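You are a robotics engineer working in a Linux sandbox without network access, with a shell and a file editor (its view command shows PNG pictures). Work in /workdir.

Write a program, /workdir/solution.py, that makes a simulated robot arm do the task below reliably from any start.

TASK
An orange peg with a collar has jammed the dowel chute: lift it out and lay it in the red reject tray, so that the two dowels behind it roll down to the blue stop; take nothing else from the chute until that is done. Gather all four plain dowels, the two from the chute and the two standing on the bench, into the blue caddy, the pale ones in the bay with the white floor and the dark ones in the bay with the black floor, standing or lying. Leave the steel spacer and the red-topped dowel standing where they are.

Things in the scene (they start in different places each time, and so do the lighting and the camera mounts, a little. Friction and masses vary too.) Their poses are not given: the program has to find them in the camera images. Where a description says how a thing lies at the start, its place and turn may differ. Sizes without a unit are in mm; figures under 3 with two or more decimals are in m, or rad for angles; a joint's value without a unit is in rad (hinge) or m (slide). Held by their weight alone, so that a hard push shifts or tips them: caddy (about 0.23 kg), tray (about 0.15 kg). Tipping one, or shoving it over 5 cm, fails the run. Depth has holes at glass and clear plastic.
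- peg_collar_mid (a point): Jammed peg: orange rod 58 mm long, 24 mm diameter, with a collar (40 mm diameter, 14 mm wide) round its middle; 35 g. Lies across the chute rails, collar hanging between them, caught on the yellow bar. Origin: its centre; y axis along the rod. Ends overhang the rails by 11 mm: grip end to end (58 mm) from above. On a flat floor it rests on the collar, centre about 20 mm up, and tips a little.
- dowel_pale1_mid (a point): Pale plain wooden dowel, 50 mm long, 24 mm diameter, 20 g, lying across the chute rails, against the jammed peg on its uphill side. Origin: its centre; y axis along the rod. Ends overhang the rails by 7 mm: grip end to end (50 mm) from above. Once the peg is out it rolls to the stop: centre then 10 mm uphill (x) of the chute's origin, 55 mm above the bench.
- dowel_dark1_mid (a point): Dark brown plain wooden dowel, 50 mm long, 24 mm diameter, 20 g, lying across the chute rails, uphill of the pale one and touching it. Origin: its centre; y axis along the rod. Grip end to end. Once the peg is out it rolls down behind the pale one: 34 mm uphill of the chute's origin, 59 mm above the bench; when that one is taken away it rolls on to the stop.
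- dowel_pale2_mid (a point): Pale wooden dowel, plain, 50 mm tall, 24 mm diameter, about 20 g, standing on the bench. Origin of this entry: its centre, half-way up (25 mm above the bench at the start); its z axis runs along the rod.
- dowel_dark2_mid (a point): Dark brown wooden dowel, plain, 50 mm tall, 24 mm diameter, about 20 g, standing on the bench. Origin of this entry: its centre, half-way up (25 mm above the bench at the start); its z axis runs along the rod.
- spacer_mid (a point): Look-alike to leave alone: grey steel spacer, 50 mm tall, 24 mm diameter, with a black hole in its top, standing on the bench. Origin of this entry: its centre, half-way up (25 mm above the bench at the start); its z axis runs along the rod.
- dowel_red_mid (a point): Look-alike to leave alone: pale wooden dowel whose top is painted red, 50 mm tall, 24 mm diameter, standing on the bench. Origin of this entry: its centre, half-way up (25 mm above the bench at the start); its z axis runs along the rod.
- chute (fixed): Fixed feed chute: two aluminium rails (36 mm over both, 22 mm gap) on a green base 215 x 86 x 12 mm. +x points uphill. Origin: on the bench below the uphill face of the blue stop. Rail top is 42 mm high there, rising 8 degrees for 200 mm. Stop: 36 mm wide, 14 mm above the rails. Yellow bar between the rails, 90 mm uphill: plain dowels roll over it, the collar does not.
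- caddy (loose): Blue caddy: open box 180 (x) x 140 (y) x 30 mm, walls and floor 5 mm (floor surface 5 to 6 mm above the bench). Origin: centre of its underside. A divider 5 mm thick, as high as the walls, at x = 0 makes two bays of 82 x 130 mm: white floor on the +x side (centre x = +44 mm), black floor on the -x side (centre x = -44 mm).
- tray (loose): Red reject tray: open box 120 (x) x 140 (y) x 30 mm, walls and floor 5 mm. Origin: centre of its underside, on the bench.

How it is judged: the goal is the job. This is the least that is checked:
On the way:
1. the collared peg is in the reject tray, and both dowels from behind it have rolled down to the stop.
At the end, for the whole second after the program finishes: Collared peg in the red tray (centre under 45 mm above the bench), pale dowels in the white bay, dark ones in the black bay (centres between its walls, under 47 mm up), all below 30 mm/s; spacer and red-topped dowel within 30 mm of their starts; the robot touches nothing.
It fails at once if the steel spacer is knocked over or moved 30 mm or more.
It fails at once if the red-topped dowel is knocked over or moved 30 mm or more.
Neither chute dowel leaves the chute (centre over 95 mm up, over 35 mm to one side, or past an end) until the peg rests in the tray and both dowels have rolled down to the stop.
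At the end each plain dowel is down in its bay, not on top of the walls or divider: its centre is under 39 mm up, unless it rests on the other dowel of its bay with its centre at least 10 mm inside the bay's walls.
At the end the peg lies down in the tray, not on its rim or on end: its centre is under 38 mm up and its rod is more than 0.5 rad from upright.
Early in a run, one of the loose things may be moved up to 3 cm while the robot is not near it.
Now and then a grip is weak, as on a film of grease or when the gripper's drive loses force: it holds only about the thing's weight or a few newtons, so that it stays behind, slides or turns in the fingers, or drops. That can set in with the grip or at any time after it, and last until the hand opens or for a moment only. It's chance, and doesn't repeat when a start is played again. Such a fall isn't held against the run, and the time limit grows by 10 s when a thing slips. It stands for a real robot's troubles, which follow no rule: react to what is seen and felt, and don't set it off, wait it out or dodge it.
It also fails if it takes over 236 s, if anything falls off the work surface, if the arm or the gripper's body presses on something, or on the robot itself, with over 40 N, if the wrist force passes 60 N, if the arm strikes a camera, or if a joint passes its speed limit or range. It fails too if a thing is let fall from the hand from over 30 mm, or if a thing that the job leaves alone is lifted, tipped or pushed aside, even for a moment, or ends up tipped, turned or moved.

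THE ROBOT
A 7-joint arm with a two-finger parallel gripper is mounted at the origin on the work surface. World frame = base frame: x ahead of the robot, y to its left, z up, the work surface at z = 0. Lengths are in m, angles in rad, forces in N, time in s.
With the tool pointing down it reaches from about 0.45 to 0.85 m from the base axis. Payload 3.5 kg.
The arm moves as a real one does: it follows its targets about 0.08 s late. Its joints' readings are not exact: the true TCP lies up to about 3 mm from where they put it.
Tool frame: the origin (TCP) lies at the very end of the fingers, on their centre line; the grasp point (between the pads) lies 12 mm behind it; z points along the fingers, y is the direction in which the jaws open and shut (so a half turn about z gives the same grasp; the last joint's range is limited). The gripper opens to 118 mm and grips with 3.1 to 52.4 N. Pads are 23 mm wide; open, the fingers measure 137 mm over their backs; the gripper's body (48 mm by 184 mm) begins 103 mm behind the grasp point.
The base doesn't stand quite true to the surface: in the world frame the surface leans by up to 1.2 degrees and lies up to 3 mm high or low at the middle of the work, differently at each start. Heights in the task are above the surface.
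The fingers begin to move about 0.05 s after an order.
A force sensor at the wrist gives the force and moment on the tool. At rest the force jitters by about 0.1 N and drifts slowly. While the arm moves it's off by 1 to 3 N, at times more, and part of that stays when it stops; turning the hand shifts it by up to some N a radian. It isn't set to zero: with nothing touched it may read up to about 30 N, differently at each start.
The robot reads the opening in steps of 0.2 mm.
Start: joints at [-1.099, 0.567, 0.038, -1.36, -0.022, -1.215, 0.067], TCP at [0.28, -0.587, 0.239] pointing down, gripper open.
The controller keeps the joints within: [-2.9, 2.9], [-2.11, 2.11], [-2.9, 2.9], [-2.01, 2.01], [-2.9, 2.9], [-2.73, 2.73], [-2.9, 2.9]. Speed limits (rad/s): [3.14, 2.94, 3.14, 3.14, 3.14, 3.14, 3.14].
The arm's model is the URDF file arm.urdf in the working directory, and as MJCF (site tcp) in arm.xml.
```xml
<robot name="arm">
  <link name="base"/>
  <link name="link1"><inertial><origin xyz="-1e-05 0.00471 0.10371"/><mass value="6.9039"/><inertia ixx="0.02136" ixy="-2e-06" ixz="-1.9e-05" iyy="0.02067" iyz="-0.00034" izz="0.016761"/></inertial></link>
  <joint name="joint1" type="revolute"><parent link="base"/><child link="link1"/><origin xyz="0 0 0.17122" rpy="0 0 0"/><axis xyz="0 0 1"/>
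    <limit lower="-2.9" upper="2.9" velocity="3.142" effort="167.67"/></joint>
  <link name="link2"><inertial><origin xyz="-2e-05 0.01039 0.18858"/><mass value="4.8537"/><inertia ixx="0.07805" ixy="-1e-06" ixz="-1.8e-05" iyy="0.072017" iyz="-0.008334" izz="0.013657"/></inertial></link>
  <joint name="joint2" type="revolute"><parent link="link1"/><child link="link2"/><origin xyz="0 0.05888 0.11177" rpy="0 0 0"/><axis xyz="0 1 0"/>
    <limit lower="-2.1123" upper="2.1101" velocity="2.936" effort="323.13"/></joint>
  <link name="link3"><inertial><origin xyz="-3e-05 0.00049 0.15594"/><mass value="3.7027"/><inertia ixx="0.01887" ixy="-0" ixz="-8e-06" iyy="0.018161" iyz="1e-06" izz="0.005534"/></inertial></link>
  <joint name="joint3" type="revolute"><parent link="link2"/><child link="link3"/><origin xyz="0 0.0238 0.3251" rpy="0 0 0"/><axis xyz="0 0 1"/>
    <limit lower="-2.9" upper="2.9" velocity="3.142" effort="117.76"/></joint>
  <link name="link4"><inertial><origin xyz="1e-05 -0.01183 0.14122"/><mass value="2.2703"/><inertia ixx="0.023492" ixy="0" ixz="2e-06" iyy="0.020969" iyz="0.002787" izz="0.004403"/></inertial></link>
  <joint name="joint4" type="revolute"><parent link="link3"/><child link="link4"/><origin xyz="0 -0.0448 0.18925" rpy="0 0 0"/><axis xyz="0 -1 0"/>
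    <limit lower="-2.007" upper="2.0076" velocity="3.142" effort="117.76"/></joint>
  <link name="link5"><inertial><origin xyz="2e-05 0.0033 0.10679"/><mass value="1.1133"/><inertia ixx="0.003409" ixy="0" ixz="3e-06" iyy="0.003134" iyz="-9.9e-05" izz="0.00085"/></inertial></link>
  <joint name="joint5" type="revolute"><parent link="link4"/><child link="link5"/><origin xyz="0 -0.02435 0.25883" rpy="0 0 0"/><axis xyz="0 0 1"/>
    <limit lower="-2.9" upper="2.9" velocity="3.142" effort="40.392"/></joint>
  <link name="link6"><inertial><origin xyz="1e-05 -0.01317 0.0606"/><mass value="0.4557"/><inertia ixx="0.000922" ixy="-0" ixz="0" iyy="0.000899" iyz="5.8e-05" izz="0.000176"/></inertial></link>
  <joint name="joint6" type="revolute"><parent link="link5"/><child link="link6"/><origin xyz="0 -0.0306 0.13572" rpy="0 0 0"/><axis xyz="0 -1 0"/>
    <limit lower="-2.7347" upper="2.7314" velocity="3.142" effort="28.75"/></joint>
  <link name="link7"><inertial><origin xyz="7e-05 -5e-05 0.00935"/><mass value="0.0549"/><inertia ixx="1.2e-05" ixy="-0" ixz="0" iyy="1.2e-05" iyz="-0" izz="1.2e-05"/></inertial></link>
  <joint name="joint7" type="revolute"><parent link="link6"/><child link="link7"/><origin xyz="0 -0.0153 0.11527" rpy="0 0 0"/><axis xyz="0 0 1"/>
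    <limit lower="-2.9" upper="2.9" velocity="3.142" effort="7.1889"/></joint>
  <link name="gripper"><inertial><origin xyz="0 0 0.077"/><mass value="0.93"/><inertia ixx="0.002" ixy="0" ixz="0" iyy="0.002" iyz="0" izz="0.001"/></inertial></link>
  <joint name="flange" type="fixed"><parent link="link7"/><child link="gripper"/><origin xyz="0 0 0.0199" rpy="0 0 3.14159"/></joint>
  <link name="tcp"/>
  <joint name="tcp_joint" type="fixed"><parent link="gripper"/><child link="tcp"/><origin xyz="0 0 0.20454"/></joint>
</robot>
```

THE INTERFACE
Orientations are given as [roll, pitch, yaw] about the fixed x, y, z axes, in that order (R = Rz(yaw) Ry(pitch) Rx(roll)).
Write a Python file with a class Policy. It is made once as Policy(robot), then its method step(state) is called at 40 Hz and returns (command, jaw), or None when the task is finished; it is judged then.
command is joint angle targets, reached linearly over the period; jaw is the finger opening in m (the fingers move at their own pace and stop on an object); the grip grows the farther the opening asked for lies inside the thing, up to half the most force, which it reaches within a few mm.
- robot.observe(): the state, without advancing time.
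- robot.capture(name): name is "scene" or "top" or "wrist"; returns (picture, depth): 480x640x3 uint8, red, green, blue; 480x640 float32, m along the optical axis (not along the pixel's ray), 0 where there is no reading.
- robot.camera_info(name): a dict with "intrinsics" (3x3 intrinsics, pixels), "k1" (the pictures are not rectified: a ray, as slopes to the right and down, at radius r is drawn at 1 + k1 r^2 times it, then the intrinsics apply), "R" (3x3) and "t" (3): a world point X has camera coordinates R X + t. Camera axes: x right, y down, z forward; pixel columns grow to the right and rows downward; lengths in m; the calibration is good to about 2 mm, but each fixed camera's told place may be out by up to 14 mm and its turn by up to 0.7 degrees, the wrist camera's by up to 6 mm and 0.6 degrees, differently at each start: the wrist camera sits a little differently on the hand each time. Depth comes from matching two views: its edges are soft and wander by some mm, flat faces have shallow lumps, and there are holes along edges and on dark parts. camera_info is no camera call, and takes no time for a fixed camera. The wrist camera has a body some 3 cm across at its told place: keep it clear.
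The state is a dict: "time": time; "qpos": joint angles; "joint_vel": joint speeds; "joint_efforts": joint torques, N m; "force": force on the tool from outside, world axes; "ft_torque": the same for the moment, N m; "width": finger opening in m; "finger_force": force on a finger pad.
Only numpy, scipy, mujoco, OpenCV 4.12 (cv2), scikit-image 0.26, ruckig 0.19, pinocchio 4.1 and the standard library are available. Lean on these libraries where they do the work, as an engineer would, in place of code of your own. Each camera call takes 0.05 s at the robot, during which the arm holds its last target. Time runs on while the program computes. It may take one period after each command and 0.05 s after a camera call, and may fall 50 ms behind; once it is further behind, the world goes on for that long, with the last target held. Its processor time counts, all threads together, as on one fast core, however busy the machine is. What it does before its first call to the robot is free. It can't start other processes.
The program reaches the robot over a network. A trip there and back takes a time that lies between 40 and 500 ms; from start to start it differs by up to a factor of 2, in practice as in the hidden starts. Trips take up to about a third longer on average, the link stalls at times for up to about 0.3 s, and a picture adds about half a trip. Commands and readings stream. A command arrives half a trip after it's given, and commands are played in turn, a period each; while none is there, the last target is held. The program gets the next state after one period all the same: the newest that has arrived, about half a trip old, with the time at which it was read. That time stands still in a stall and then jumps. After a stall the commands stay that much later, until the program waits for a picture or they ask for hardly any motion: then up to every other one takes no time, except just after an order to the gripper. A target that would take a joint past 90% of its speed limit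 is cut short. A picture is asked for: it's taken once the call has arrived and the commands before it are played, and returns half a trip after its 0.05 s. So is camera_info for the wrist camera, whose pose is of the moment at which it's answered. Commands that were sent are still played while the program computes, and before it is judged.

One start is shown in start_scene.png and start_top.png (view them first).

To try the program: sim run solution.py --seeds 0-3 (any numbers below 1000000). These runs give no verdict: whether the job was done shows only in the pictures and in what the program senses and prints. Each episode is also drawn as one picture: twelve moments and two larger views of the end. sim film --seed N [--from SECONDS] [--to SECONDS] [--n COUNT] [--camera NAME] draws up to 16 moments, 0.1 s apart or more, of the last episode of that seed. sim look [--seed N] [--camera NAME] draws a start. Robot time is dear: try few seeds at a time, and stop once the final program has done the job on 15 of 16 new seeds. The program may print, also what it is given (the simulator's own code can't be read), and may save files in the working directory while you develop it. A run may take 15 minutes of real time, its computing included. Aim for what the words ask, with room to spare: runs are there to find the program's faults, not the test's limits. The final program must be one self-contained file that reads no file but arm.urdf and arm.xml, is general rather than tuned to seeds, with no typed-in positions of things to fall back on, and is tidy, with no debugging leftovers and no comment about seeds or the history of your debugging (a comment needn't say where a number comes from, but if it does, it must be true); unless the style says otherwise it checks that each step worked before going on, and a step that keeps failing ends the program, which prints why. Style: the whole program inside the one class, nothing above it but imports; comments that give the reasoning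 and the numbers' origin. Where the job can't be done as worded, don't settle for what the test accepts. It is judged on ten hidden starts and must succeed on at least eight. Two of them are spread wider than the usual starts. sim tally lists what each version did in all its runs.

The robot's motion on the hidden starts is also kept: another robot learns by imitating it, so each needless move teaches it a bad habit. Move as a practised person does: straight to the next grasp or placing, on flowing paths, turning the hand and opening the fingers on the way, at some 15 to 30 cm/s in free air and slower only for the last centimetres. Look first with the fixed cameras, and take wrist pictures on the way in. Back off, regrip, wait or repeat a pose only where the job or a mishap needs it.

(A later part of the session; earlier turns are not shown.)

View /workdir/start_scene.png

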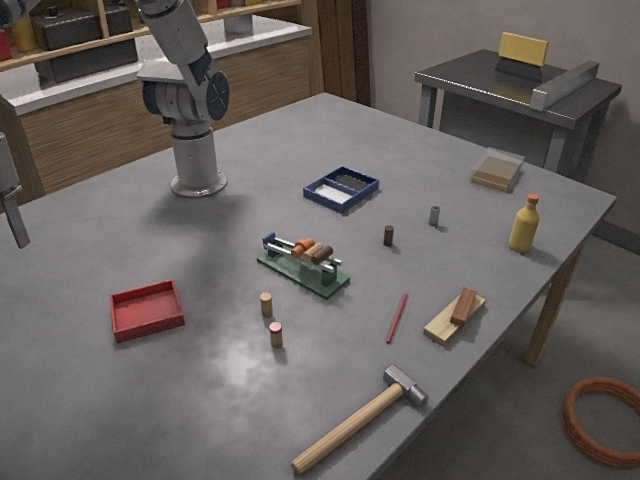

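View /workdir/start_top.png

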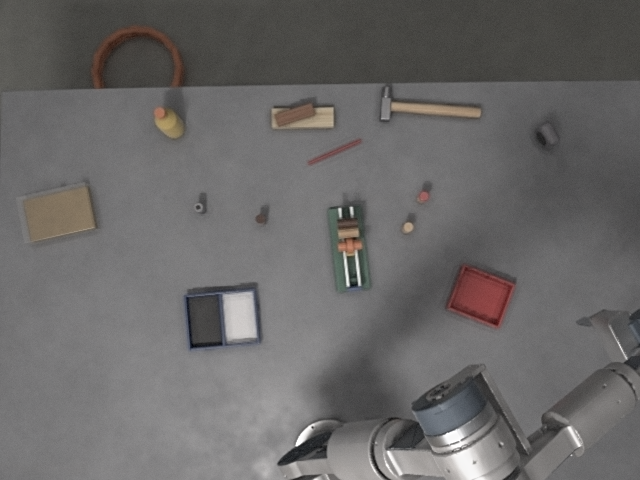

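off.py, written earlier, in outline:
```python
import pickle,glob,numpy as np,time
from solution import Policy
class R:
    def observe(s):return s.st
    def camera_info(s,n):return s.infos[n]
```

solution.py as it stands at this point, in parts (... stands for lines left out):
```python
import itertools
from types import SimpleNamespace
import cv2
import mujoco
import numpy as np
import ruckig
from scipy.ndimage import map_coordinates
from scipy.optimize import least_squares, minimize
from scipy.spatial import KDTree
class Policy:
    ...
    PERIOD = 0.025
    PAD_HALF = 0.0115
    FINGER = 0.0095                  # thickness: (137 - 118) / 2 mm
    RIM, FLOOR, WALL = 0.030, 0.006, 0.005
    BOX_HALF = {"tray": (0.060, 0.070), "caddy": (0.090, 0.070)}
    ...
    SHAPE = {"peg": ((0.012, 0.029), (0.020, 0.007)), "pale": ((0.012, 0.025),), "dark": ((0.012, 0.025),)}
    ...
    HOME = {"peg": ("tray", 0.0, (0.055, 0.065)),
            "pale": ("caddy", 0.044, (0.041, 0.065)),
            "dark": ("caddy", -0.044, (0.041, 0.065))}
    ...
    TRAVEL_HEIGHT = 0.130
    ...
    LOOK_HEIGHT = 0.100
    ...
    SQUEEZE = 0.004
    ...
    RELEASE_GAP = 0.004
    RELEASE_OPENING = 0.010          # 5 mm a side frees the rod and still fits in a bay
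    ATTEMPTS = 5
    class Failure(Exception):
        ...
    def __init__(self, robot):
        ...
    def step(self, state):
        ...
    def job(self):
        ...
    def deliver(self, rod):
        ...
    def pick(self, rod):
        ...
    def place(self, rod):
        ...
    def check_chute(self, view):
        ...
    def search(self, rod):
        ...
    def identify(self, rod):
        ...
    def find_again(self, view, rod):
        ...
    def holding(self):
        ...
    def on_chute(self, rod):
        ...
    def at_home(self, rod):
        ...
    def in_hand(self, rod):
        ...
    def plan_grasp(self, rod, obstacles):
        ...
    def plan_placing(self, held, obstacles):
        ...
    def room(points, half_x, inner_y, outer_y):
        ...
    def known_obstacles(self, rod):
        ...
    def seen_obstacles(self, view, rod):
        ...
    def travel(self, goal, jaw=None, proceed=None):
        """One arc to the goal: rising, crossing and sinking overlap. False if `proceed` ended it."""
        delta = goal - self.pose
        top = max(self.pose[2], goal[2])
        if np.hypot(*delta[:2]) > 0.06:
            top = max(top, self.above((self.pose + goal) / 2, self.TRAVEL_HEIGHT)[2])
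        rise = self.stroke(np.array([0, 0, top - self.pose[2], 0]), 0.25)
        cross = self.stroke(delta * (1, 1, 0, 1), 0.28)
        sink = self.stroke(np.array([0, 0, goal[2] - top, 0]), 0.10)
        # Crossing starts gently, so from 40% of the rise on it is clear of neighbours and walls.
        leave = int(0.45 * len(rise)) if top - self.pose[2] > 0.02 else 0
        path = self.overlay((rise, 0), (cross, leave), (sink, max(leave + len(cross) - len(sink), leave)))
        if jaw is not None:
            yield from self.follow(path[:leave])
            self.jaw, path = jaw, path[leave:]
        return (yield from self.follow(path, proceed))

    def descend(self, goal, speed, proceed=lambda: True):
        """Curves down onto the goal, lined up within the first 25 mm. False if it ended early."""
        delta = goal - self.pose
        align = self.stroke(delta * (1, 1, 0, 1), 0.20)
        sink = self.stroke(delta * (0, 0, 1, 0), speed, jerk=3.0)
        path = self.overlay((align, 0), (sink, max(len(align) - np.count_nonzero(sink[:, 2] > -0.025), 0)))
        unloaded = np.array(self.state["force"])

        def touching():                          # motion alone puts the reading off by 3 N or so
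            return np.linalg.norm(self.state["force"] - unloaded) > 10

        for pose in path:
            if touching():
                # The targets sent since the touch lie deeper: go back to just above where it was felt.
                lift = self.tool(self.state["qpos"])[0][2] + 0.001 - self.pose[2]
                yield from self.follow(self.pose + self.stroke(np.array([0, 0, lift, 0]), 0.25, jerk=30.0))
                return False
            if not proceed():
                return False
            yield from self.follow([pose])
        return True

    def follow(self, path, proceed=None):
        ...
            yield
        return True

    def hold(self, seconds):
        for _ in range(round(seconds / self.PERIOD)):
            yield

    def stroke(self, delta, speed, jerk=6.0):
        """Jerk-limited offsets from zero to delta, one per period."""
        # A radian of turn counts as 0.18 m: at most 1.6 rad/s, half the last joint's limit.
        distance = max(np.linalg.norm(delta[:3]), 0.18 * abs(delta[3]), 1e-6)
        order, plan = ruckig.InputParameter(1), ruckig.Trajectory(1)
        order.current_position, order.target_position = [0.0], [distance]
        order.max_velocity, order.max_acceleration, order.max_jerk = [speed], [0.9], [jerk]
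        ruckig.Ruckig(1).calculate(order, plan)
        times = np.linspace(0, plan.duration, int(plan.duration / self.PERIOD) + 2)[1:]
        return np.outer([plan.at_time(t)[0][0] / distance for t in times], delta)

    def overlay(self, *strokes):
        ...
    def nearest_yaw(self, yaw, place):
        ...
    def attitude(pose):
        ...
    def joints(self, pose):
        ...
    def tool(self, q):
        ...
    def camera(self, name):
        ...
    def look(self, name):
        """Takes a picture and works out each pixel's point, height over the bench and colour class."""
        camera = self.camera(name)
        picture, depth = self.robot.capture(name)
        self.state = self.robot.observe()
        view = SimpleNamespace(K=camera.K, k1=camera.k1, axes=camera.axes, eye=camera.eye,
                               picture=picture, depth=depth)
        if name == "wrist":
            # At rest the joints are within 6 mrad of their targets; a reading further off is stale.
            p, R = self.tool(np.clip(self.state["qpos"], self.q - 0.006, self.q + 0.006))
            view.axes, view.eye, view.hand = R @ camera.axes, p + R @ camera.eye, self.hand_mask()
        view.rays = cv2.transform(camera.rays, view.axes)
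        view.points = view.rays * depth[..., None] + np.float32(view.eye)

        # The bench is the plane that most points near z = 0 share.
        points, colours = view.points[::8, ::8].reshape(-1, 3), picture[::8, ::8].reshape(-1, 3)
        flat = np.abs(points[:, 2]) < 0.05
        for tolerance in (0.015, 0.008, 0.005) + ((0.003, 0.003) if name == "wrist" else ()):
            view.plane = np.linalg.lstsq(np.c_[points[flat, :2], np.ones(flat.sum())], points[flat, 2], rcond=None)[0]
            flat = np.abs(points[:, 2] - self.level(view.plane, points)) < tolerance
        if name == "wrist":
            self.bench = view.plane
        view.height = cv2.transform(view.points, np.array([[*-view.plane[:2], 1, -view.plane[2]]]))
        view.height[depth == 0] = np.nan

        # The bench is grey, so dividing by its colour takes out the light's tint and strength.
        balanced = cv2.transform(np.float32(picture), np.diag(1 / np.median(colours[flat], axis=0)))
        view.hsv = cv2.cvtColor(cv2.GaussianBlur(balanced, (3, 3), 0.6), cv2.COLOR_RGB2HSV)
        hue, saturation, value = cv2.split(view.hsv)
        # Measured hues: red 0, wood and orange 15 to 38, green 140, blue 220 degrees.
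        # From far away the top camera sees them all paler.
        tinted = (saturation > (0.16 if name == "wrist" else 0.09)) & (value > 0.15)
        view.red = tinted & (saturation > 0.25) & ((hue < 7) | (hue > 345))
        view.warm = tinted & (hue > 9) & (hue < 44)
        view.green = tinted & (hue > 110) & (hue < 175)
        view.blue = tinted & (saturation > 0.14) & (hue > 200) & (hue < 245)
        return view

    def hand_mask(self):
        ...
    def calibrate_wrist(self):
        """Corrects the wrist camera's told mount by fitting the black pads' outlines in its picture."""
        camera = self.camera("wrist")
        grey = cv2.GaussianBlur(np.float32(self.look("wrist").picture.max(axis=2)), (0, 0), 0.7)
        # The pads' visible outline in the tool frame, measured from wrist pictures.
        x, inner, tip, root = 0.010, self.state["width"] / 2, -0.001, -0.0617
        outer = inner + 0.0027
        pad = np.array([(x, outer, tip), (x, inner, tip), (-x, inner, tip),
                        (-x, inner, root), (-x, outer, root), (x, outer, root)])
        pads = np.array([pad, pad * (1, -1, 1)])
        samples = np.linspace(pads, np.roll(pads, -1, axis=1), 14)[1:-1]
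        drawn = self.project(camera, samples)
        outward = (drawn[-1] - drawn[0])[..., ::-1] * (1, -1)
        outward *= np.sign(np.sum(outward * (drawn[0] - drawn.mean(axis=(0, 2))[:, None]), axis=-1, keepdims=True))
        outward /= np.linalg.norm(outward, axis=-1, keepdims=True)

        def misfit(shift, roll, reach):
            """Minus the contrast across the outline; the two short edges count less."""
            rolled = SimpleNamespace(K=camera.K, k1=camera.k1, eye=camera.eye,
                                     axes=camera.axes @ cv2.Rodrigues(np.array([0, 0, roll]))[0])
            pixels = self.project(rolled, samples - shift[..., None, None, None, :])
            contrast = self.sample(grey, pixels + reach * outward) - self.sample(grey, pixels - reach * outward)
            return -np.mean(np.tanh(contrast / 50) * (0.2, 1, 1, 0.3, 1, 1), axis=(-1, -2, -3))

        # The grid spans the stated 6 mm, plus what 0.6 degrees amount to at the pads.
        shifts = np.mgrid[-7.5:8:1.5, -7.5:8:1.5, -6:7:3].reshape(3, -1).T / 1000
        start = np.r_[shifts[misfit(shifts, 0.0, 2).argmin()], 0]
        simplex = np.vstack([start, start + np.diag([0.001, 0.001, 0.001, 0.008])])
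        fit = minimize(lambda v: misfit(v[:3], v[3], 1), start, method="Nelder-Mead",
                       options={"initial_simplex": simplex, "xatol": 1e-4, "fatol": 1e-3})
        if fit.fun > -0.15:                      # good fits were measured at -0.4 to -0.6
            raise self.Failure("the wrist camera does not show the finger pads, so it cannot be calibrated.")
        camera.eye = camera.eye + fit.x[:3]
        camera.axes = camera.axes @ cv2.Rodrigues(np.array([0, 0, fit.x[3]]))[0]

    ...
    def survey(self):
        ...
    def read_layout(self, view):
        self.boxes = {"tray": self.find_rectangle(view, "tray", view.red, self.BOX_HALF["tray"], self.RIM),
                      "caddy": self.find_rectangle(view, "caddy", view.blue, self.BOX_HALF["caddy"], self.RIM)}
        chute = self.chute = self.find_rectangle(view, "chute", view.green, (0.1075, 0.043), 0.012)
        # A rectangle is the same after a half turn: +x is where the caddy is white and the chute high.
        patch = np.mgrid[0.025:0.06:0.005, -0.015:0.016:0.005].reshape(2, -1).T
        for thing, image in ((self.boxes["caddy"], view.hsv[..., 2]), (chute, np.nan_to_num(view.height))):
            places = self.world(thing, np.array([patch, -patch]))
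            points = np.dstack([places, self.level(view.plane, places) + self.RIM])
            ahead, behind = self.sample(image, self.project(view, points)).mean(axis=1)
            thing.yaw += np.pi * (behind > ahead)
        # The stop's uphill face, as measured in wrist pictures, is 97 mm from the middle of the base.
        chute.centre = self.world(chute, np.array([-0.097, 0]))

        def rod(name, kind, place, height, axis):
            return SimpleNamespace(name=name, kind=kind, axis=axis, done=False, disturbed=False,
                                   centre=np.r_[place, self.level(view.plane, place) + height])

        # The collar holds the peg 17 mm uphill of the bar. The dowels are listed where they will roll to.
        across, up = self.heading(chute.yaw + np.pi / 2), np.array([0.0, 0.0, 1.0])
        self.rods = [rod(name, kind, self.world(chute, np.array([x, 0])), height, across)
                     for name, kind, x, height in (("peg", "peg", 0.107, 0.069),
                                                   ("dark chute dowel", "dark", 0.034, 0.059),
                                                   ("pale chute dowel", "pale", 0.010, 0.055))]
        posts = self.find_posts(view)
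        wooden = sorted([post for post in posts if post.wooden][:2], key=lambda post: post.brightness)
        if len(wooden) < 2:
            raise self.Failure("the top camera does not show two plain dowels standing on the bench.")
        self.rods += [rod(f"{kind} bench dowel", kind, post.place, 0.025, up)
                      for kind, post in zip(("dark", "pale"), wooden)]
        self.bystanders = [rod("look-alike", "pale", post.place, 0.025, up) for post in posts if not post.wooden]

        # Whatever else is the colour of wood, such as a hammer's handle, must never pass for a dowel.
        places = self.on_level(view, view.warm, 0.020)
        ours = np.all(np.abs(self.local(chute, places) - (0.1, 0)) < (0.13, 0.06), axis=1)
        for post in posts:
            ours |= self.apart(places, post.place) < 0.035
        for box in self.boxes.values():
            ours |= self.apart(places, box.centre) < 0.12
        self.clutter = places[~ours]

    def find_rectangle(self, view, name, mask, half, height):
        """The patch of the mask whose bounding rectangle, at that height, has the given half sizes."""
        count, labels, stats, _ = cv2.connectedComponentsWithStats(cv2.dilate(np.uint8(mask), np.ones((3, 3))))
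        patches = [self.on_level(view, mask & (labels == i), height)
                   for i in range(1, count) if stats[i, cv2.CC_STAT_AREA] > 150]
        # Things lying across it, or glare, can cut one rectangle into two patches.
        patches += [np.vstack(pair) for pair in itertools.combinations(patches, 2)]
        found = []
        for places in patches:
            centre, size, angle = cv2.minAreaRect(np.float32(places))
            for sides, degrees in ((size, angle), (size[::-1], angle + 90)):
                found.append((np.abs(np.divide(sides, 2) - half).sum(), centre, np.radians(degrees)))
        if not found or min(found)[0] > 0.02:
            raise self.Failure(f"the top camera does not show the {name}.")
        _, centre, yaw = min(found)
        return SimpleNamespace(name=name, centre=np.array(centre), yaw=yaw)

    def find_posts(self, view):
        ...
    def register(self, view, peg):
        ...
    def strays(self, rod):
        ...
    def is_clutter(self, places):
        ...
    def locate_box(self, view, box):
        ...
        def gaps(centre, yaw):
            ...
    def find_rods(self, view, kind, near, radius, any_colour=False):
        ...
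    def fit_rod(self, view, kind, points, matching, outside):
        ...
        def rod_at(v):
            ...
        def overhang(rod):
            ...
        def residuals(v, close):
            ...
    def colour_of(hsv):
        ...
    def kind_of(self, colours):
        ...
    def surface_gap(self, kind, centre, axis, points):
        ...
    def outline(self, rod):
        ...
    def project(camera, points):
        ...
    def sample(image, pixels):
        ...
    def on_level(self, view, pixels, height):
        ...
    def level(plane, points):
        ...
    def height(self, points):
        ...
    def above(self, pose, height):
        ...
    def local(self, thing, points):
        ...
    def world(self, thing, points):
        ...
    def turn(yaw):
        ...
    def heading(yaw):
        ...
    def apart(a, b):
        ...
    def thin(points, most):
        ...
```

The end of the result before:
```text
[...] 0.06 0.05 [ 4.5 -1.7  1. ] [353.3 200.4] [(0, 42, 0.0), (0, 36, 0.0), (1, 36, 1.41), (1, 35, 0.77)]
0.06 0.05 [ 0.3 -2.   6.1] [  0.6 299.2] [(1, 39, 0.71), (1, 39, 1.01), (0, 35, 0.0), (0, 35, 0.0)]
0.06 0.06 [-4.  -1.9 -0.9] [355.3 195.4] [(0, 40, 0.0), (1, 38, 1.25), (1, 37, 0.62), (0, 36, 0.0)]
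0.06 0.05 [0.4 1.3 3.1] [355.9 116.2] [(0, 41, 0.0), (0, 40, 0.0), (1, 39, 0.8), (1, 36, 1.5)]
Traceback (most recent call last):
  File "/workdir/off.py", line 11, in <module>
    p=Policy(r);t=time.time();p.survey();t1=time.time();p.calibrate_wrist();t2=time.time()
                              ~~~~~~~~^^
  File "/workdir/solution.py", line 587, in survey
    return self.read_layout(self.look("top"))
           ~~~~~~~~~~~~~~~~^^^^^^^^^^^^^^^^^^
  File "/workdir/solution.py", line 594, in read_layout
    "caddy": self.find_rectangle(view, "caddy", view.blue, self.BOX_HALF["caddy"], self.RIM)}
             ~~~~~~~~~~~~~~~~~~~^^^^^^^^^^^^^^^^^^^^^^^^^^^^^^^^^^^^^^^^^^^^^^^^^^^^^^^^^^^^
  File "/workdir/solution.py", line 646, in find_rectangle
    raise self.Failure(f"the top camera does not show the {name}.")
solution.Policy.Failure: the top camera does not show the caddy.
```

```bash
cd /workdir; cat > v.py <<'E'
from off import *
import cv2
o=[]
for f in sorted(glob.glob('d/p*.pkl')):
    d=pickle.load(open(f,'rb'));r=R();r.st=d['state'];r.infos={n:d[n][1] for n in('top','wrist')};r.c={n:d[n][0] for n in('top','wrist')}
    v=Policy(r).look('top');im=v.picture[...,::-1].copy()
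    for m,c in((v.red,(0,0,255)),(v.green,(0,255,0)),(v.blue,(255,0,0)),(v.warm,(0,255,255))):im[m]=c
    o.append(im[70:400])
cv2.imwrite('a.png',np.vstack([np.hstack(o[i:i+3]) for i in range(0,12,3)]))
E
python3 v.py
```

View /workdir/a.png

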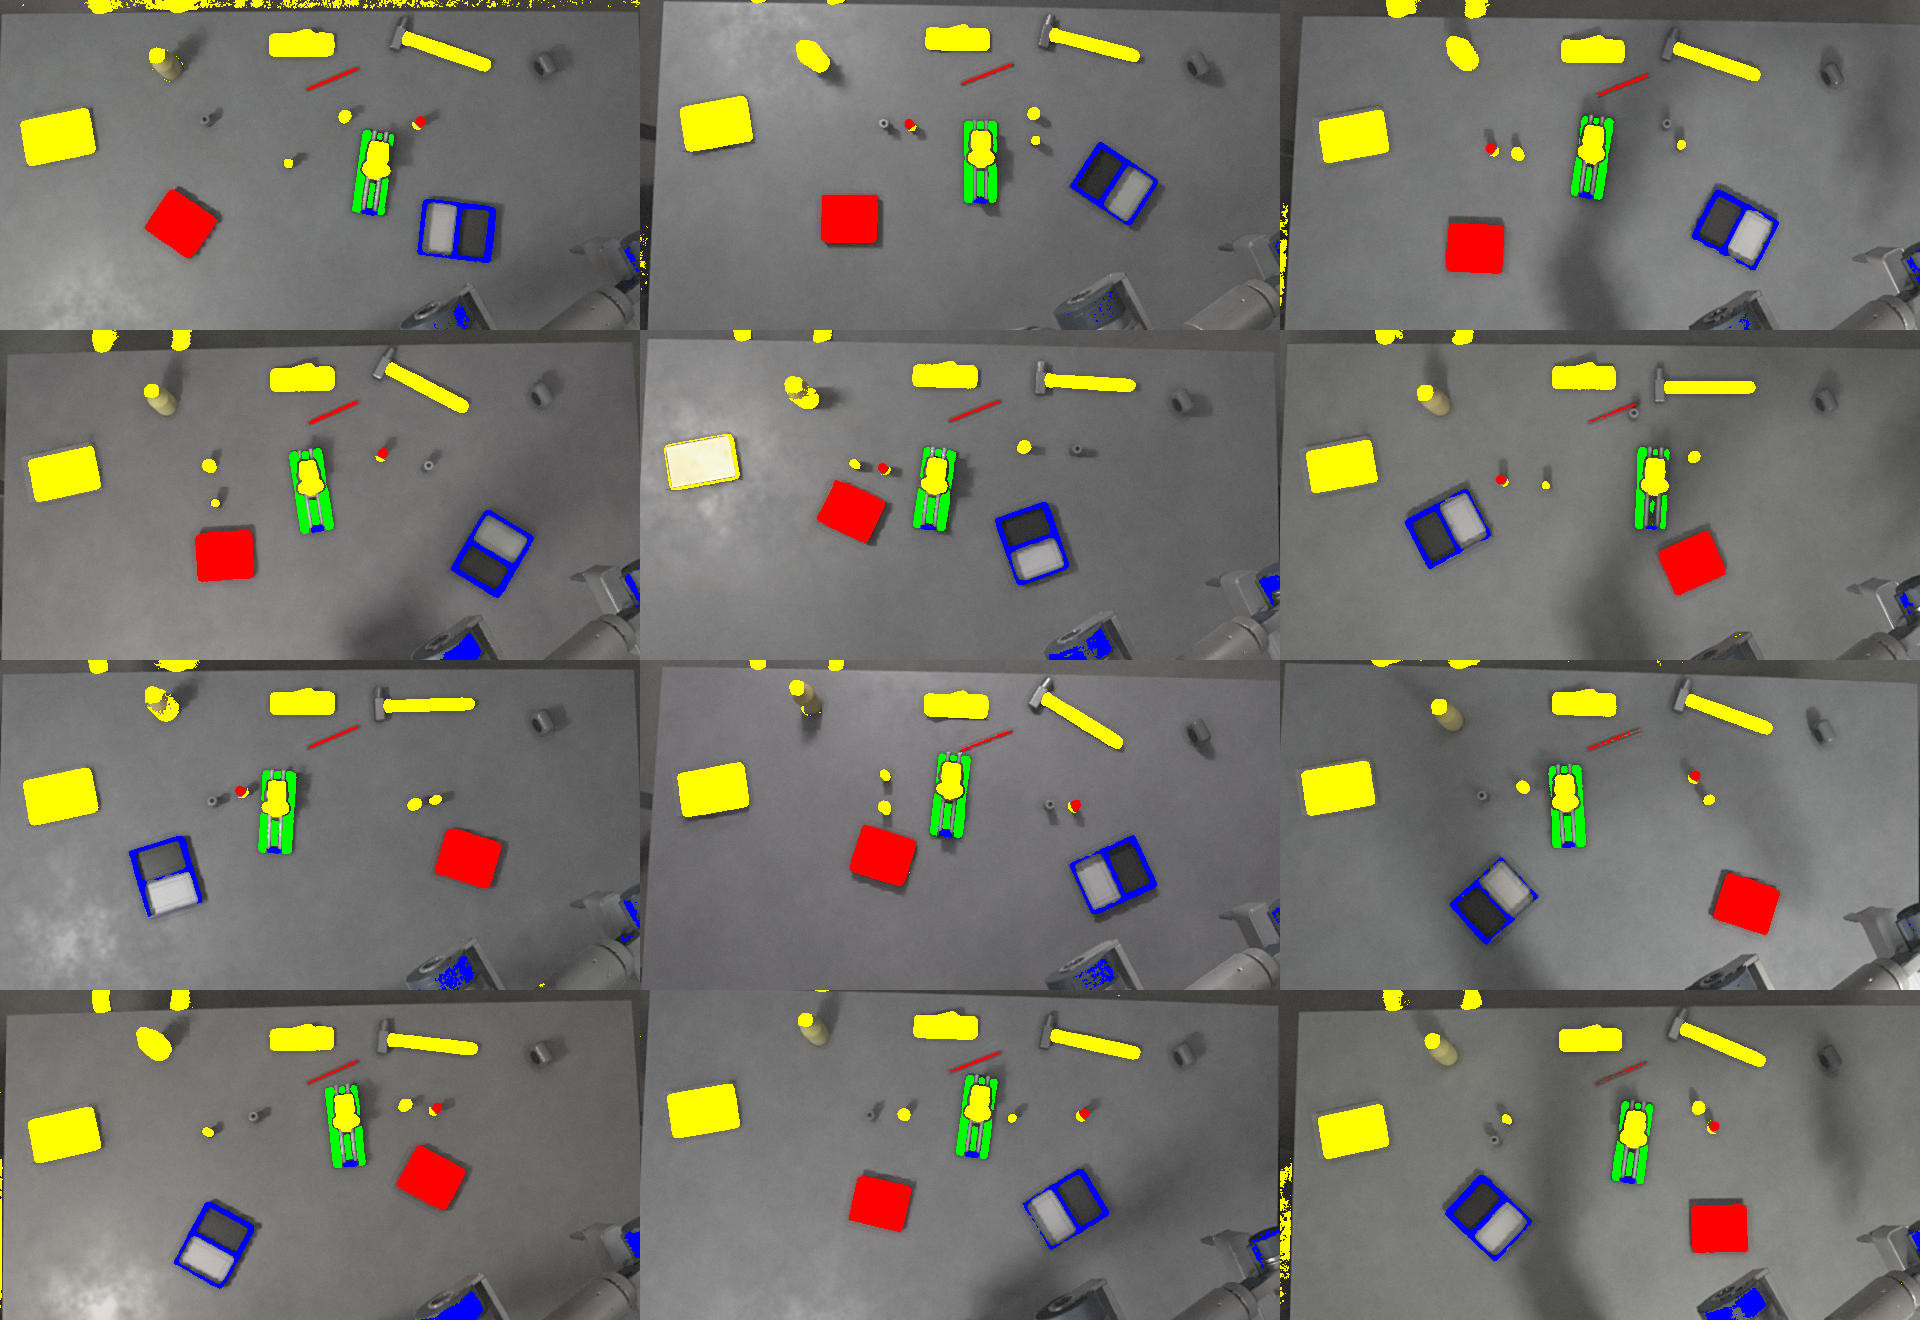

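```bash
cd /workdir; cat > ed.py <<'E'
def rep(*pairs):
    s=open('/workdir/solution.py').read()
    for a,b in zip(pairs[::2],pairs[1::2]):
        assert s.count(a)==1,(s.count(a),a)
        s=s.replace(a,b)
    open('/workdir/solution.py','w').write(s)
E
python3 - <<'E'
from ed import rep
rep('else 0.09)) & (value > 0.15)','else 0.06)) & (value > 0.15)',
'tinted & (saturation > 0.14) & (hue > 200)','tinted & (hue > 200)',
'''        count, labels, stats, _ = cv2.connectedComponentsWithStats(cv2.dilate(np.uint8(mask), np.ones((3, 3))))
        patches = [self.on_level(view, mask & (labels == i), height)
                   for i in range(1, count) if stats[i, cv2.CC_STAT_AREA] > 150]
        # Things lying across it, or glare, can cut one rectangle into two patches.
        patches += [np.vstack(pair) for pair in itertools.combinations(patches, 2)]
        found = []
''','''        patches, found = [], []
        # Thin walls come out pale and broad faces bleed colour, so no one threshold suits all.
        for least in (0.06, 0.10, 0.16):
            vivid = mask & (view.hsv[..., 1] > least) & ~(np.abs(view.height) > 0.1)
            count, labels, stats, _ = cv2.connectedComponentsWithStats(cv2.dilate(np.uint8(vivid), np.ones((5, 5))))
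            patches += [self.on_level(view, vivid & (labels == i), height)
                        for i in range(1, count) if stats[i, cv2.CC_STAT_AREA] > 500]
''','min(found)[0] > 0.02:','min(found)[0] > 0.03:')
E
OPENBLAS_NUM_THREADS=1 python3 off.py
```

```text
0.06 0.05 [ 3.5 -1.7  3.3] [351.6  82.3] [(0, 36, 0.0), (0, 36, 0.0), (1, 35, 0.64), (1, 34, 1.32)]
0.05 0.06 [-0.1 -0.3  4.1] [  1.3 237.5] [(0, 42, 0.0), (0, 41, 0.0), (1, 39, 1.22), (1, 38, 0.67)]
0.08 0.06 [-1.  -0.2 -2.9] [352.2 242.3] [(0, 39, 0.0), (0, 38, 0.0), (1, 38, 1.32), (1, 35, 0.74)]
0.07 0.06 [2.2 3.9 2.9] [  7.8 327.4] [(1, 41, 0.68), (0, 40, 0.0), (0, 37, 0.0), (1, 33, 1.57)]
0.07 0.06 [ 4.5 -1.7  1. ] [353.4 200. ] [(0, 42, 0.0), (0, 36, 0.0), (1, 36, 1.41), (1, 35, 0.78)]
0.07 0.06 [ 0.3 -2.   6.1] [358.5 298.9] [(1, 39, 0.71), (1, 39, 1.01), (0, 35, 0.0), (0, 35, 0.0)]
0.08 0.06 [-4.  -1.9 -0.9] [355.4 195.8] [(0, 40, 0.0), (1, 38, 1.25), (1, 37, 0.62), (0, 36, 0.0)]
0.05 0.05 [0.4 1.3 3.1] [356.1 116. ] [(0, 41, 0.0), (0, 40, 0.0), (1, 39, 0.8), (1, 36, 1.5)]
0.05 0.06 [1.6 1.2 2.9] [  3.8 313.6] [(0, 41, 0.0), (0, 40, 0.0), (1, 38, 1.18), (1, 37, 0.69)]
0.05 0.05 [-0.1 -2.9  3.3] [  4.6 150.2] [(1, 41, 0.65), (0, 40, 0.0), (0, 40, 0.0), (1, 35, 1.21)]
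0.06 0.06 [ 3.3  3.5 -0.9] [353.7 122.5] [(1, 42, 0.63), (0, 40, 0.0), (0, 38, 0.0), (1, 35, 1.22)]
0.05 0.05 [ 4.6 -2.8 -0. ] [352.3 227. ] [(1, 38, 1.42), (1, 37, 0.65), (0, 36, 0.0), (0, 36, 0.0)]
tray 0.006
    pale [ 586.6 -237.3   19. ] [ 3.2 -2.2 99.9] h 24.6 [ 139.2 -351.1] 0.050
    dark [ 596.4 -292.4   17.8] [  0.   -0.9 100. ] h 24.6 [ 153.4 -405.3] 0.039
cyl 0.019
cyl 0.007
    pale [ 584.7 -234.5   19.6] [ -0.3  -2.  100. ] h 24.6 [ 137.  -348.5] 0.050
chute 0.006
    peg [574.8 115.3  68.2] [ 6.1 99.8  2.6] h 67.8 [99.1 -0.7] 0.054
    pale [606.6 112.7  72.7] [ 6.3 99.8 -0. ] h 72.6 [131.   -0.7] 0.039
    dark [629.8 111.   75.7] [ 5.7 99.8  1.9] h 75.8 [154.2  -0.6] 0.047
stop [[-115.4   -6.5   25.6]
 [ -16.9    3.3  189.9]]
cyl 0.006
    pale [608.4 114.5  76.7] [ -5.  -99.8  -2.8] h 72.8 [132.6   1.2] 0.044
    dark [631.6 111.5  79.8] [ -6.7 -99.8  -0.3] h 76.0 [155.9   0.1] 0.048
cyl 0.006
    peg [572.8 116.1  68.8] [ 7.9 99.7  0.8] h 68.1 [97. -0.] 0.052
    pale [605.5 114.9  73. ] [ 2.8 99.9  2.6] h 72.5 [129.7   1.4] 0.049
    dark [628.  112.   76.1] [ -4.9 -99.8  -2.9] h 75.7 [152.4   0.3] 0.047
caddy 0.006
bench 0.007
10.579606693302656 11.7798113801664 [-0.1 12.6  3. ]
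bench2 0.007
8.187894594854141 11.7798113801664 [-3.3 14.9 -0.2]
tray 0.006
cyl 0.008
    dark [ 609.9 -280.8   25.6] [ 4.1  1.1 99.9] h 24.8 [  92.3 -359. ] 0.039
cyl 0.006
chute 0.007
    peg [590.   86.5  64.6] [-7.4 99.7  0.5] h 68.1 [96.2  8.8] 0.049
    pale [621.7  89.2  68.6] [-6.7 99.8  0.5] h 72.6 [128.    9.4] 0.045
    pale [630.2 199.   20.2] [ -0.    3.1 100. ] h 25.0 [143.6 118.4] 0.071
    dark [645.1  91.1  71.6] [-8.2 99.7  0.4] h 76.1 [151.4   9.8] 0.043
stop [[-81.   -9.4  32.9]
 [ -7.7  11.  134.2]]
cyl 0.007
    peg [605.4  84.3  68.7] [54.8 83.4 -6.2] h 66.8 [111.4   5.6] 0.046
    pale [624.3  88.9  74. ] [-9.9 99.5  0.4] h 72.4 [130.6   9. ] 0.040
    pale [632.  198.9  25.1] [  0.    0.3 100. ] h 24.7 [145.3 118.3] 0.068
    dark [647.1  91.   77.6] [-10.9  99.4  -0.2] h 76.3 [153.5   9.6] 0.043
cyl 0.007
    pale [629.  199.6  22.6] [-0.8  4.3 99.9] h 25.0 [142.4 119.1] 0.045
    dark [644.3  92.3  74.1] [-10.   99.5   2.6] h 75.6 [150.7  11.1] 0.048
caddy 0.006
bench 0.007
1.296651794851899 3.29697463263684 [ -3.6 -10.    7.9]
bench2 0.007
-0.4822643349633154 3.29697463263684 [-6.5 -6.9  4.6]
```

```bash
cd /workdir; sed -i 's/is 97 mm from the middle/is 105 mm from the middle/; s/\[-0.097, 0\]/[-0.105, 0]/' solution.py
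cat solution.py > t.py; cat >> t.py <<'E'
    def job(self):
        np.set_printoptions(precision=1,suppress=True)
        self.calibrate_wrist()
        def snap(n):
            for i in range(n):
                v=self.look('wrist');p,R=self.tool(self.state['qpos'])
                print('%.2f'%self.state['time'],(p-self.pose[:3])*1000,(self.state['qpos']-self.q)*1000,'bench %.1f'%(self.level(self.bench,np.array([.2,-.62]))*1000),self.bench[:2]*1000,'body %.2f'%(1000*np.median(v.depth[440:470,250:400])))
            print()
        for g in ([.2,-.62,.1,-1.2],[.16,-.5,.1,-1.2],[.2,-.62,.1,-1.2],[.2,-.62,.03,-1.2]):
            yield from self.travel(np.array(g));snap(3)
        f0=self.state['force'].copy()
        while self.state['force'][2]-f0[2]<2 and self.pose[2]>-.02:
            yield from self.follow([self.pose-[0,0,.0001+.0004*(self.height(self.pose[:3])>.008),0]])
        print('touch',self.tool(self.state['qpos'])[0]*1000,self.pose*1000)
        yield from self.travel(np.array(g));snap(2)
E
sim run t.py --seeds 1-2
```

```text
seed 1: ran (14.71 s, 0.05 s of it while the program computed)
  peaks (forces smoothed over 0.04 s; joint_speed as a share of its limit): {'wrist_N': 13.7, 'joint_speed': 0.41}
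  printed:
    2.49 [-0.5  0.2 -1. ] [-1.3  1.3  0.6 -0.3 -0.   0.2 -0.2] bench 5.7 [-18.8   3.5] body 66.65
    2.85 [-0.6  0.2 -0.9] [-0.3  1.3 -0.4 -0.3 -0.   0.2 -0. ] bench 6.1 [-19.6   4.1] body 66.59
    3.19 [-0.3  0.3 -0.9] [ 0.2  1.3 -0.4 -0.3 -0.   0.2 -0. ] bench 6.1 [-18.8   4.3] body 66.58
    
    4.72 [ 1.7 -1.2  3.3] [ 1.6 -5.1  0.4  3.  -2.4 -3.   0.7] bench 1.8 [-15.   7.] body 66.63
    5.08 [1.1 0.1 0.5] [ 1.6 -0.8  0.4  0.5 -0.5 -0.6  0.1] bench 3.2 [-16.3   8.2] body 66.67
    5.44 [1.  0.3 0. ] [ 1.6 -0.1  0.4  0.1 -0.1 -0.1  0. ] bench 4.1 [-15.7   7. ] body 66.61
    
    6.98 [-3.4 -0.6  0.7] [-2.8 -1.3 -2.8 -1.1  0.6  0.4 -0.1] bench 5.1 [-19.7   5.4] body 66.62
    7.33 [-1.6 -0.5  0.9] [-0.4 -1.3 -2.3 -0.2  0.1  0.1 -0. ] bench 6.1 [-18.5   3.9] body 66.64
    7.67 [-0.1 -0.   0.1] [ 0.1 -0.1 -0.3 -0.   0.1  0.1 -0. ] bench 5.3 [-18.9   5.2] body 66.60
    
    9.03 [-0.1  0.4 -1. ] [ 0.1  1.5 -0.  -0.  -0.1  0.1  0. ] bench 5.8 [-18.2   3.9] body 66.64
    9.36 [-0.1  0.4 -1. ] [ 0.1  1.5 -0.  -0.  -0.1  0.1  0. ] bench 6.2 [-18.4   4.4] body 66.61
    9.70 [-0.1  0.4 -1. ] [ 0.1  1.5 -0.  -0.  -0.1  0.1  0. ] bench 6.1 [-18.3   3.9] body 66.63
    
    touch [ 200.1 -620.     8.8] [  200.   -620.      7.6 -1200. ]
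    12.95 [-0.9  0.8 -0.8] [ 0.1  0.2 -0.  -2.8 -2.7  1.7  0.7] bench 8.4 [-17.6   1.9] body 66.63
    13.29 [-0.2  0.1 -0.3] [ 0.1  0.2 -0.  -0.5 -1.   0.3  0.2] bench 6.2 [-17.3   4.5] body 66.69
seed 2: ran (16.57 s, 0.05 s of it while the program computed)
  peaks (forces smoothed over 0.04 s; joint_speed as a share of its limit): {'wrist_N': 14.62, 'joint_speed': 0.41}
  printed:
    2.65 [-0.5  0.2 -1. ] [-1.2  1.3  0.6 -0.3 -0.   0.2 -0.1] bench -10.0 [-1.6 13.9] body 69.13
    3.08 [-0.4  0.3 -0.9] [ 0.1  1.3 -0.6 -0.3 -0.   0.2 -0. ] bench -9.8 [-1.9 14.4] body 69.22
    3.49 [-0.4  0.3 -0.9] [ 0.1  1.3 -0.6 -0.3 -0.   0.2 -0. ] bench -9.8 [-1.7 14.8] body 69.19
    
    5.10 [ 1.6 -0.9  2.7] [ 1.6 -4.3  0.5  2.3 -2.3 -2.3  0.7] bench -14.0 [ 2.  17.7] body 69.19
    5.50 [1.1 0.2 0.2] [ 1.6 -0.4  0.5  0.3 -0.4 -0.4  0.1] bench -11.8 [ 0.9 18.1] body 69.16
    5.91 [ 0.5  0.2 -0.1] [ 0.6 -0.   0.5  0.  -0.1 -0.1  0. ] bench -11.3 [ 1.2 17.4] body 69.19
    
    7.26 [-3.7  0.3 -2.1] [-3.5  2.2 -2.4 -2.5  1.5  1.9 -0.5] bench -9.6 [-3.1 14.2] body 69.18
    7.69 [-1.5  0.2 -1.3] [-0.1  2.2 -2.2 -0.3  0.2  0.2 -0.1] bench -9.6 [-1.9 14.5] body 69.18
    8.11 [-0.2  0.1 -0.1] [-0.1  0.1 -0.1 -0.3  0.1  0.  -0. ] bench -9.6 [-1.7 14.6] body 69.20
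    
    9.54 [-0.1  0.3 -0.9] [-0.   1.5 -0.  -0.  -0.1  0.1  0. ] bench -9.9 [-1.3 14. ] body 69.17
    9.94 [-0.1  0.3 -0.9] [-0.   1.5  0.  -0.  -0.1  0.1  0. ] bench -9.6 [-1.1 14.7] body 69.19
    10.37 [-0.1  0.3 -0.9] [-0.   1.5 -0.  -0.  -0.1  0.1  0. ] bench -9.6 [-1.3 14.6] body 69.18
    
    touch [ 200.1 -620.    -7.4] [  200.   -620.     -8.8 -1200. ]
    14.71 [-0.5  0.2  0.4] [-0.  -1.3  0.  -1.7 -1.6  0.8  0.5] bench -9.0 [-0.2 15.9] body 69.16
    15.14 [ 0.  -0.3  0.8] [-0.  -1.3 -0.  -0.2 -0.2  0.1  0.1] bench -9.5 [-1.  14.7] body 69.19
seed 1 drawn, picture: /workdir/pics/film_18_1.png
seed 2 drawn, picture: /workdir/pics/film_18_2.png
2 run
```

```bash
cd /workdir; python3 - <<'E'
from ed import rep
rep('/ 2, -0.001, -0.0617','/ 2, -0.003, -0.0637',
"# The pads' visible outline in the tool frame, measured from wrist pictures.","# The pads' visible outline in the tool frame: its shape was measured in wrist pictures,\n        # its distance from the fingertips by touching the bench.",
'speed, jerk=6.0)','speed, jerk=3.0)','speed, jerk=3.0)\n        path','speed)\n        path',
'top - self.pose[2], 0]), 0.25)','top - self.pose[2], 0]), 0.25, jerk=5.0)',
'self.q - 0.006, self.q + 0.006','self.q - 0.01, self.q + 0.01','At rest the joints are within 6 mrad','After a move the joints are within 10 mrad')
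E
cat > run.sh <<'E'
cat solution.py devtail.py $2 > dev.py; sim run dev.py --seeds $1
E
time sh run.sh 0-1; cat d/r*.txt
```

```text
seed 0: ran (52.44 s, 1.01 s of it while the program computed)
  peaks (forces smoothed over 0.04 s; joint_speed as a share of its limit): {'wrist_N': 8.36, 'joint_speed': 0.45}
  printed:
    The dark bench dowel is not where it was expected.
    Done: the peg is in the tray and the four dowels are in their bays.
    d/r5375395478 cpu [161, 75, 54, 67, 64, 142, 52, 86, 71, 60, 60, 68, 58, 50, 146, 80, 54, 61, 68, 47]
seed 1: ran (23.06 s, 0.29 s of it while the program computed)
  peaks (forces smoothed over 0.04 s; joint_speed as a share of its limit): {'wrist_N': 1.57, 'joint_speed': 0.32}
  printed:
    The dark bench dowel is not where it was expected.
    Stopped: the dark bench dowel is nowhere to be seen within reach.
    d/r5352546056 cpu [155, 66, 63, 56, 70, 50, 59]
seed 0 drawn, picture: /workdir/pics/film_20_0.png
seed 1 drawn, picture: /workdir/pics/film_20_1.png
2 run
0.8 grasp peg [554.   54.8  55.6   7.8] [ 0.  0. -7.] w 0.058 0.078 room 49.7
4.3   rod peg 0.075 off [ 11.  -22.6   5.6] h 68.2 az -0.00 ov 0.11 chute [114.8 -23.9] box [ 165.2 -255.2]
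4.3 colours {'peg': [20.04, 0.47, 0.32], 'pale': [32.94, 0.32, 0.2], 'dark': [24.76, 0.22, -0.46]}
4.3 grasp peg [565.   32.2  61.2   7.4] [ 0.  0. -7.] w 0.058 0.078 room 14.1
6.0 place [409.8 256.5  26.1   7.4] held [-0.   0.  -7.5] w 57.9 F 26.2
8.3   box tray [-14.3 -16.5] -1.2
8.3   rod peg 0.045 off [-0.   0.1  1.5] h 110.8 az 0.01 ov 0.07 chute  box [26.8 16.4]
8.3 place [395.5 239.7  24.    7.4] held [-0.6 -0.  -8.3] w 57.9 F 26.2
10.1   rod peg 0.036 off [ 0.2 -1.1 -4.9] h 24.8 az 0.01 ov 0.32 chute  box [11.6 -1.2]
10.1 grasp dark bench dowel [531.6 265.9  23.1   7.4] [ 0.  0. -4.] w 0.024 0.044 room 74.4
13.2   reject [493.4  21.3  61. ] 1.0741915
17.6   reject [477.9  33.3  58.6] 1.1483759
21.6   reject [478.4  33.7  60.9] 1.3927617
0.8 grasp peg [ 532.1 -132.6   73.9   -8.4] [ 0.  0. -7.] w 0.058 0.078 room 49.7
3.6   rod peg 0.075 off [ -6.8  -2.8 -10.2] h 68.0 az 0.01 ov 0.05 chute [100.7  -3.8] box [-377.1  336.4]
3.6 colours {'peg': [18.82, 0.52, 0.18], 'pale': [24.74, 0.32, -0.04], 'dark': [17.34, 0.36, -0.59]}
3.6 grasp peg [ 525.3 -135.5   63.7   -8.9] [ 0.  0. -7.] w 0.058 0.078 room 14.2
5.1 place [402.1 350.4  35.5  -8.9] held [-0.1  0.  -7.5] w 57.9 F 26.2
8.2   box tray [-6.4  5. ] -0.7
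8.2   rod peg 0.045 off [ 0.6 -2.1  1.4] h 113.9 az -0.02 ov 0.11 chute  box [-13.7   1.8]
8.2 place [395.6 355.3  30.   -8.9] held [ 0.2  0.  -8.1] w 57.9 F 26.2
9.9   rod peg 0.036 off [ 0.2 -0.3 -4.9] h 24.5 az -0.02 ov 0.35 chute  box [-4.5  0. ]
9.9 grasp dark bench dowel [544.1  79.2  25.6  -8.9] [ 0.  0. -4.] w 0.024 0.044 room 1000.0
12.4   reject [544.3  83.6  29.4] 1.0142895
13.6   rod dark 0.25 off [ -76.5 -206.3   25.5] h 58.6 az 0.03 ov 0.42 chute [33.7 -0. ] box [226.5 -49.8]
13.6   reject [541.6  82.8  30.3] 1.0039119
17.9   rod dark 0.25 off [ -95.7 -204.9   26. ] h 59.1 az -0.03 ov 0.31 chute [34.2  0.4] box [227.  -50.3]
17.9   rod dark 0.25 off [-6.6  2.7 -5.2] h 24.7 az -1.00 ov 0.96 chute  box [ 444.7 -110.7]
17.9 grasp dark bench dowel [542.6  83.3  26.6 -19.9] [ 0.  0. -4.] w 0.024 0.044 room 1000.0
19.1   rod dark 0.075 off [ 0.  -1.1 -0.9] h 24.7 az 1.00 ov 0.92 chute  box [ 443.6 -110.9]
19.1 grasp dark bench dowel [542.6  82.2  25.7 -19.9] [ 0.  0. -4.] w 0.024 0.044 room 1000.0
20.6 place [ 406.7 -391.5   27.5   -7.7] held [ 0.1  0.  -4.5] w 23.5 F 24.2
23.7   box caddy [11.5 12.2] -0.1
23.7   rod dark 0.045 off [-0.5  0.7  2. ] h 103.4 az 1.00 ov 0.36 chute  box [-57.  -29.9]
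23.7 place [ 418.1 -379.3   29.9   -7.7] held [ 0.5 -0.  -5.4] w 23.5 F 26.2
25.6   rod dark 0.036 off [ 0.3  0.2 -4.8] h 29.7 az 1.00 ov 0.92 chute  box [-43.8 -40.8]
25.6 grasp pale bench dowel [666.3 -65.4  23.2  -7.7] [ 0.  0. -4.] w 0.024 0.044 room 1000.0
28.8   rod pale 0.075 off [0.  4.2 2.1] h 24.7 az 1.00 ov 0.37 chute  box [ 305.2 -242.3]
28.8 grasp pale bench dowel [666.3 -61.2  25.3  -7.7] [ 0.  0. -4.] w 0.024 0.044 room 48.3
30.4 place [ 430.2 -292.2   31.8   -7.7] held [-0.1  0.  -4.4] w 23.5 F 25.0
33.1   box caddy [-2.9  2.3] -0.7
33.1   rod pale 0.045 off [-0.8  0.6  2. ] h 107.4 az -1.00 ov 0.42 chute  box [ 43.1 -41.7]
33.1 place [ 427.7 -290.4   30.5   -7.7] held [-1.7  0.  -4.8] w 23.5 F 26.2
34.6   rod pale 0.036 off [-0.5 -1.3 -3.9] h 29.9 az 1.00 ov 0.74 chute  box [ 42.6 -38.1]
34.6 grasp dark chute dowel [ 459.  -125.6   54.2   -8.4] [ 5.9 -0.9 -7. ] w 0.05 0.07 room 6.5
36.5   rod dark 0.075 off [ 4.1 -0.2 -0.8] h 58.4 az 0.02 ov 0.56 chute [38.1  0.4] box [212.1 -44.6]
36.5   rod dark 0.06 off [0. 0. 0.] h 58.4 az 0.02 ov 0.56 chute [38.1  0.4] box [212.1 -44.6]
36.5   rod pale 0.06 off [ 5.2 -0.  -0.1] h 55.1 az 0.01 ov 0.17 chute [15.1  0.8] box [212.3 -21.6]
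36.5 grasp dark chute dowel [ 463.1 -125.8   53.3   -9. ] [ 5.9 -0.9 -7. ] w 0.05 0.07 room 4.9
38.2 place [ 361.1 -357.3   13.6  -98.5] held [-6.8 -0.  -6.5] w 49.9 F 26.2
40.5   box caddy [ 2.2 -3.2] 0.7
40.5   rod dark 0.045 off [ 1.  -0.6  1.2] h 104.3 az -0.01 ov 0.19 chute  box [-22.5  17.8]
40.5 place [ 364.2 -356.8   15.7  -98.5] held [-5.5 -0.  -7.6] w 49.8 F 26.2
42.1   rod dark 0.036 off [ 7.6 -0.7 -6. ] h 16.5 az 0.01 ov 0.25 chute  box [-22.2   8.3]
42.1 grasp pale chute dowel [ 434.5 -121.2   50.2  -10.3] [ 0.  0. -7.] w 0.05 0.07 room 1000.0
44.5   rod pale 0.075 off [-1.  -4.4 -0. ] h 55.1 az -0.01 ov 0.39 chute [14.8 -3.8] box [210.4 -21.4]
44.5 grasp pale chute dowel [ 433.5 -125.6   50.1   -8.3] [ 0.  0. -7.] w 0.05 0.07 room 7.1
46.1 place [ 381.9 -286.6   14.9  -52.8] held [-1.  -0.  -6.3] w 49.9 F 26.3
48.0   box caddy [-0.5  2.2] -0.7
48.0   rod pale 0.045 off [-1.5  0.1  0.6] h 104.3 az 0.03 ov 0.06 chute  box [42.4 10. ]
48.0 place [ 374.7 -279.2   16.9  -68.6] held [-0.5  0.  -7.3] w 49.9 F 26.2
50.0   rod pale 0.036 off [ 1.7  0.8 -6.2] h 16.6 az 0.01 ov 0.26 chute  box [49.4 14.7]

real	0m40.874s
user	0m0.029s
sys	0m0.006s
```

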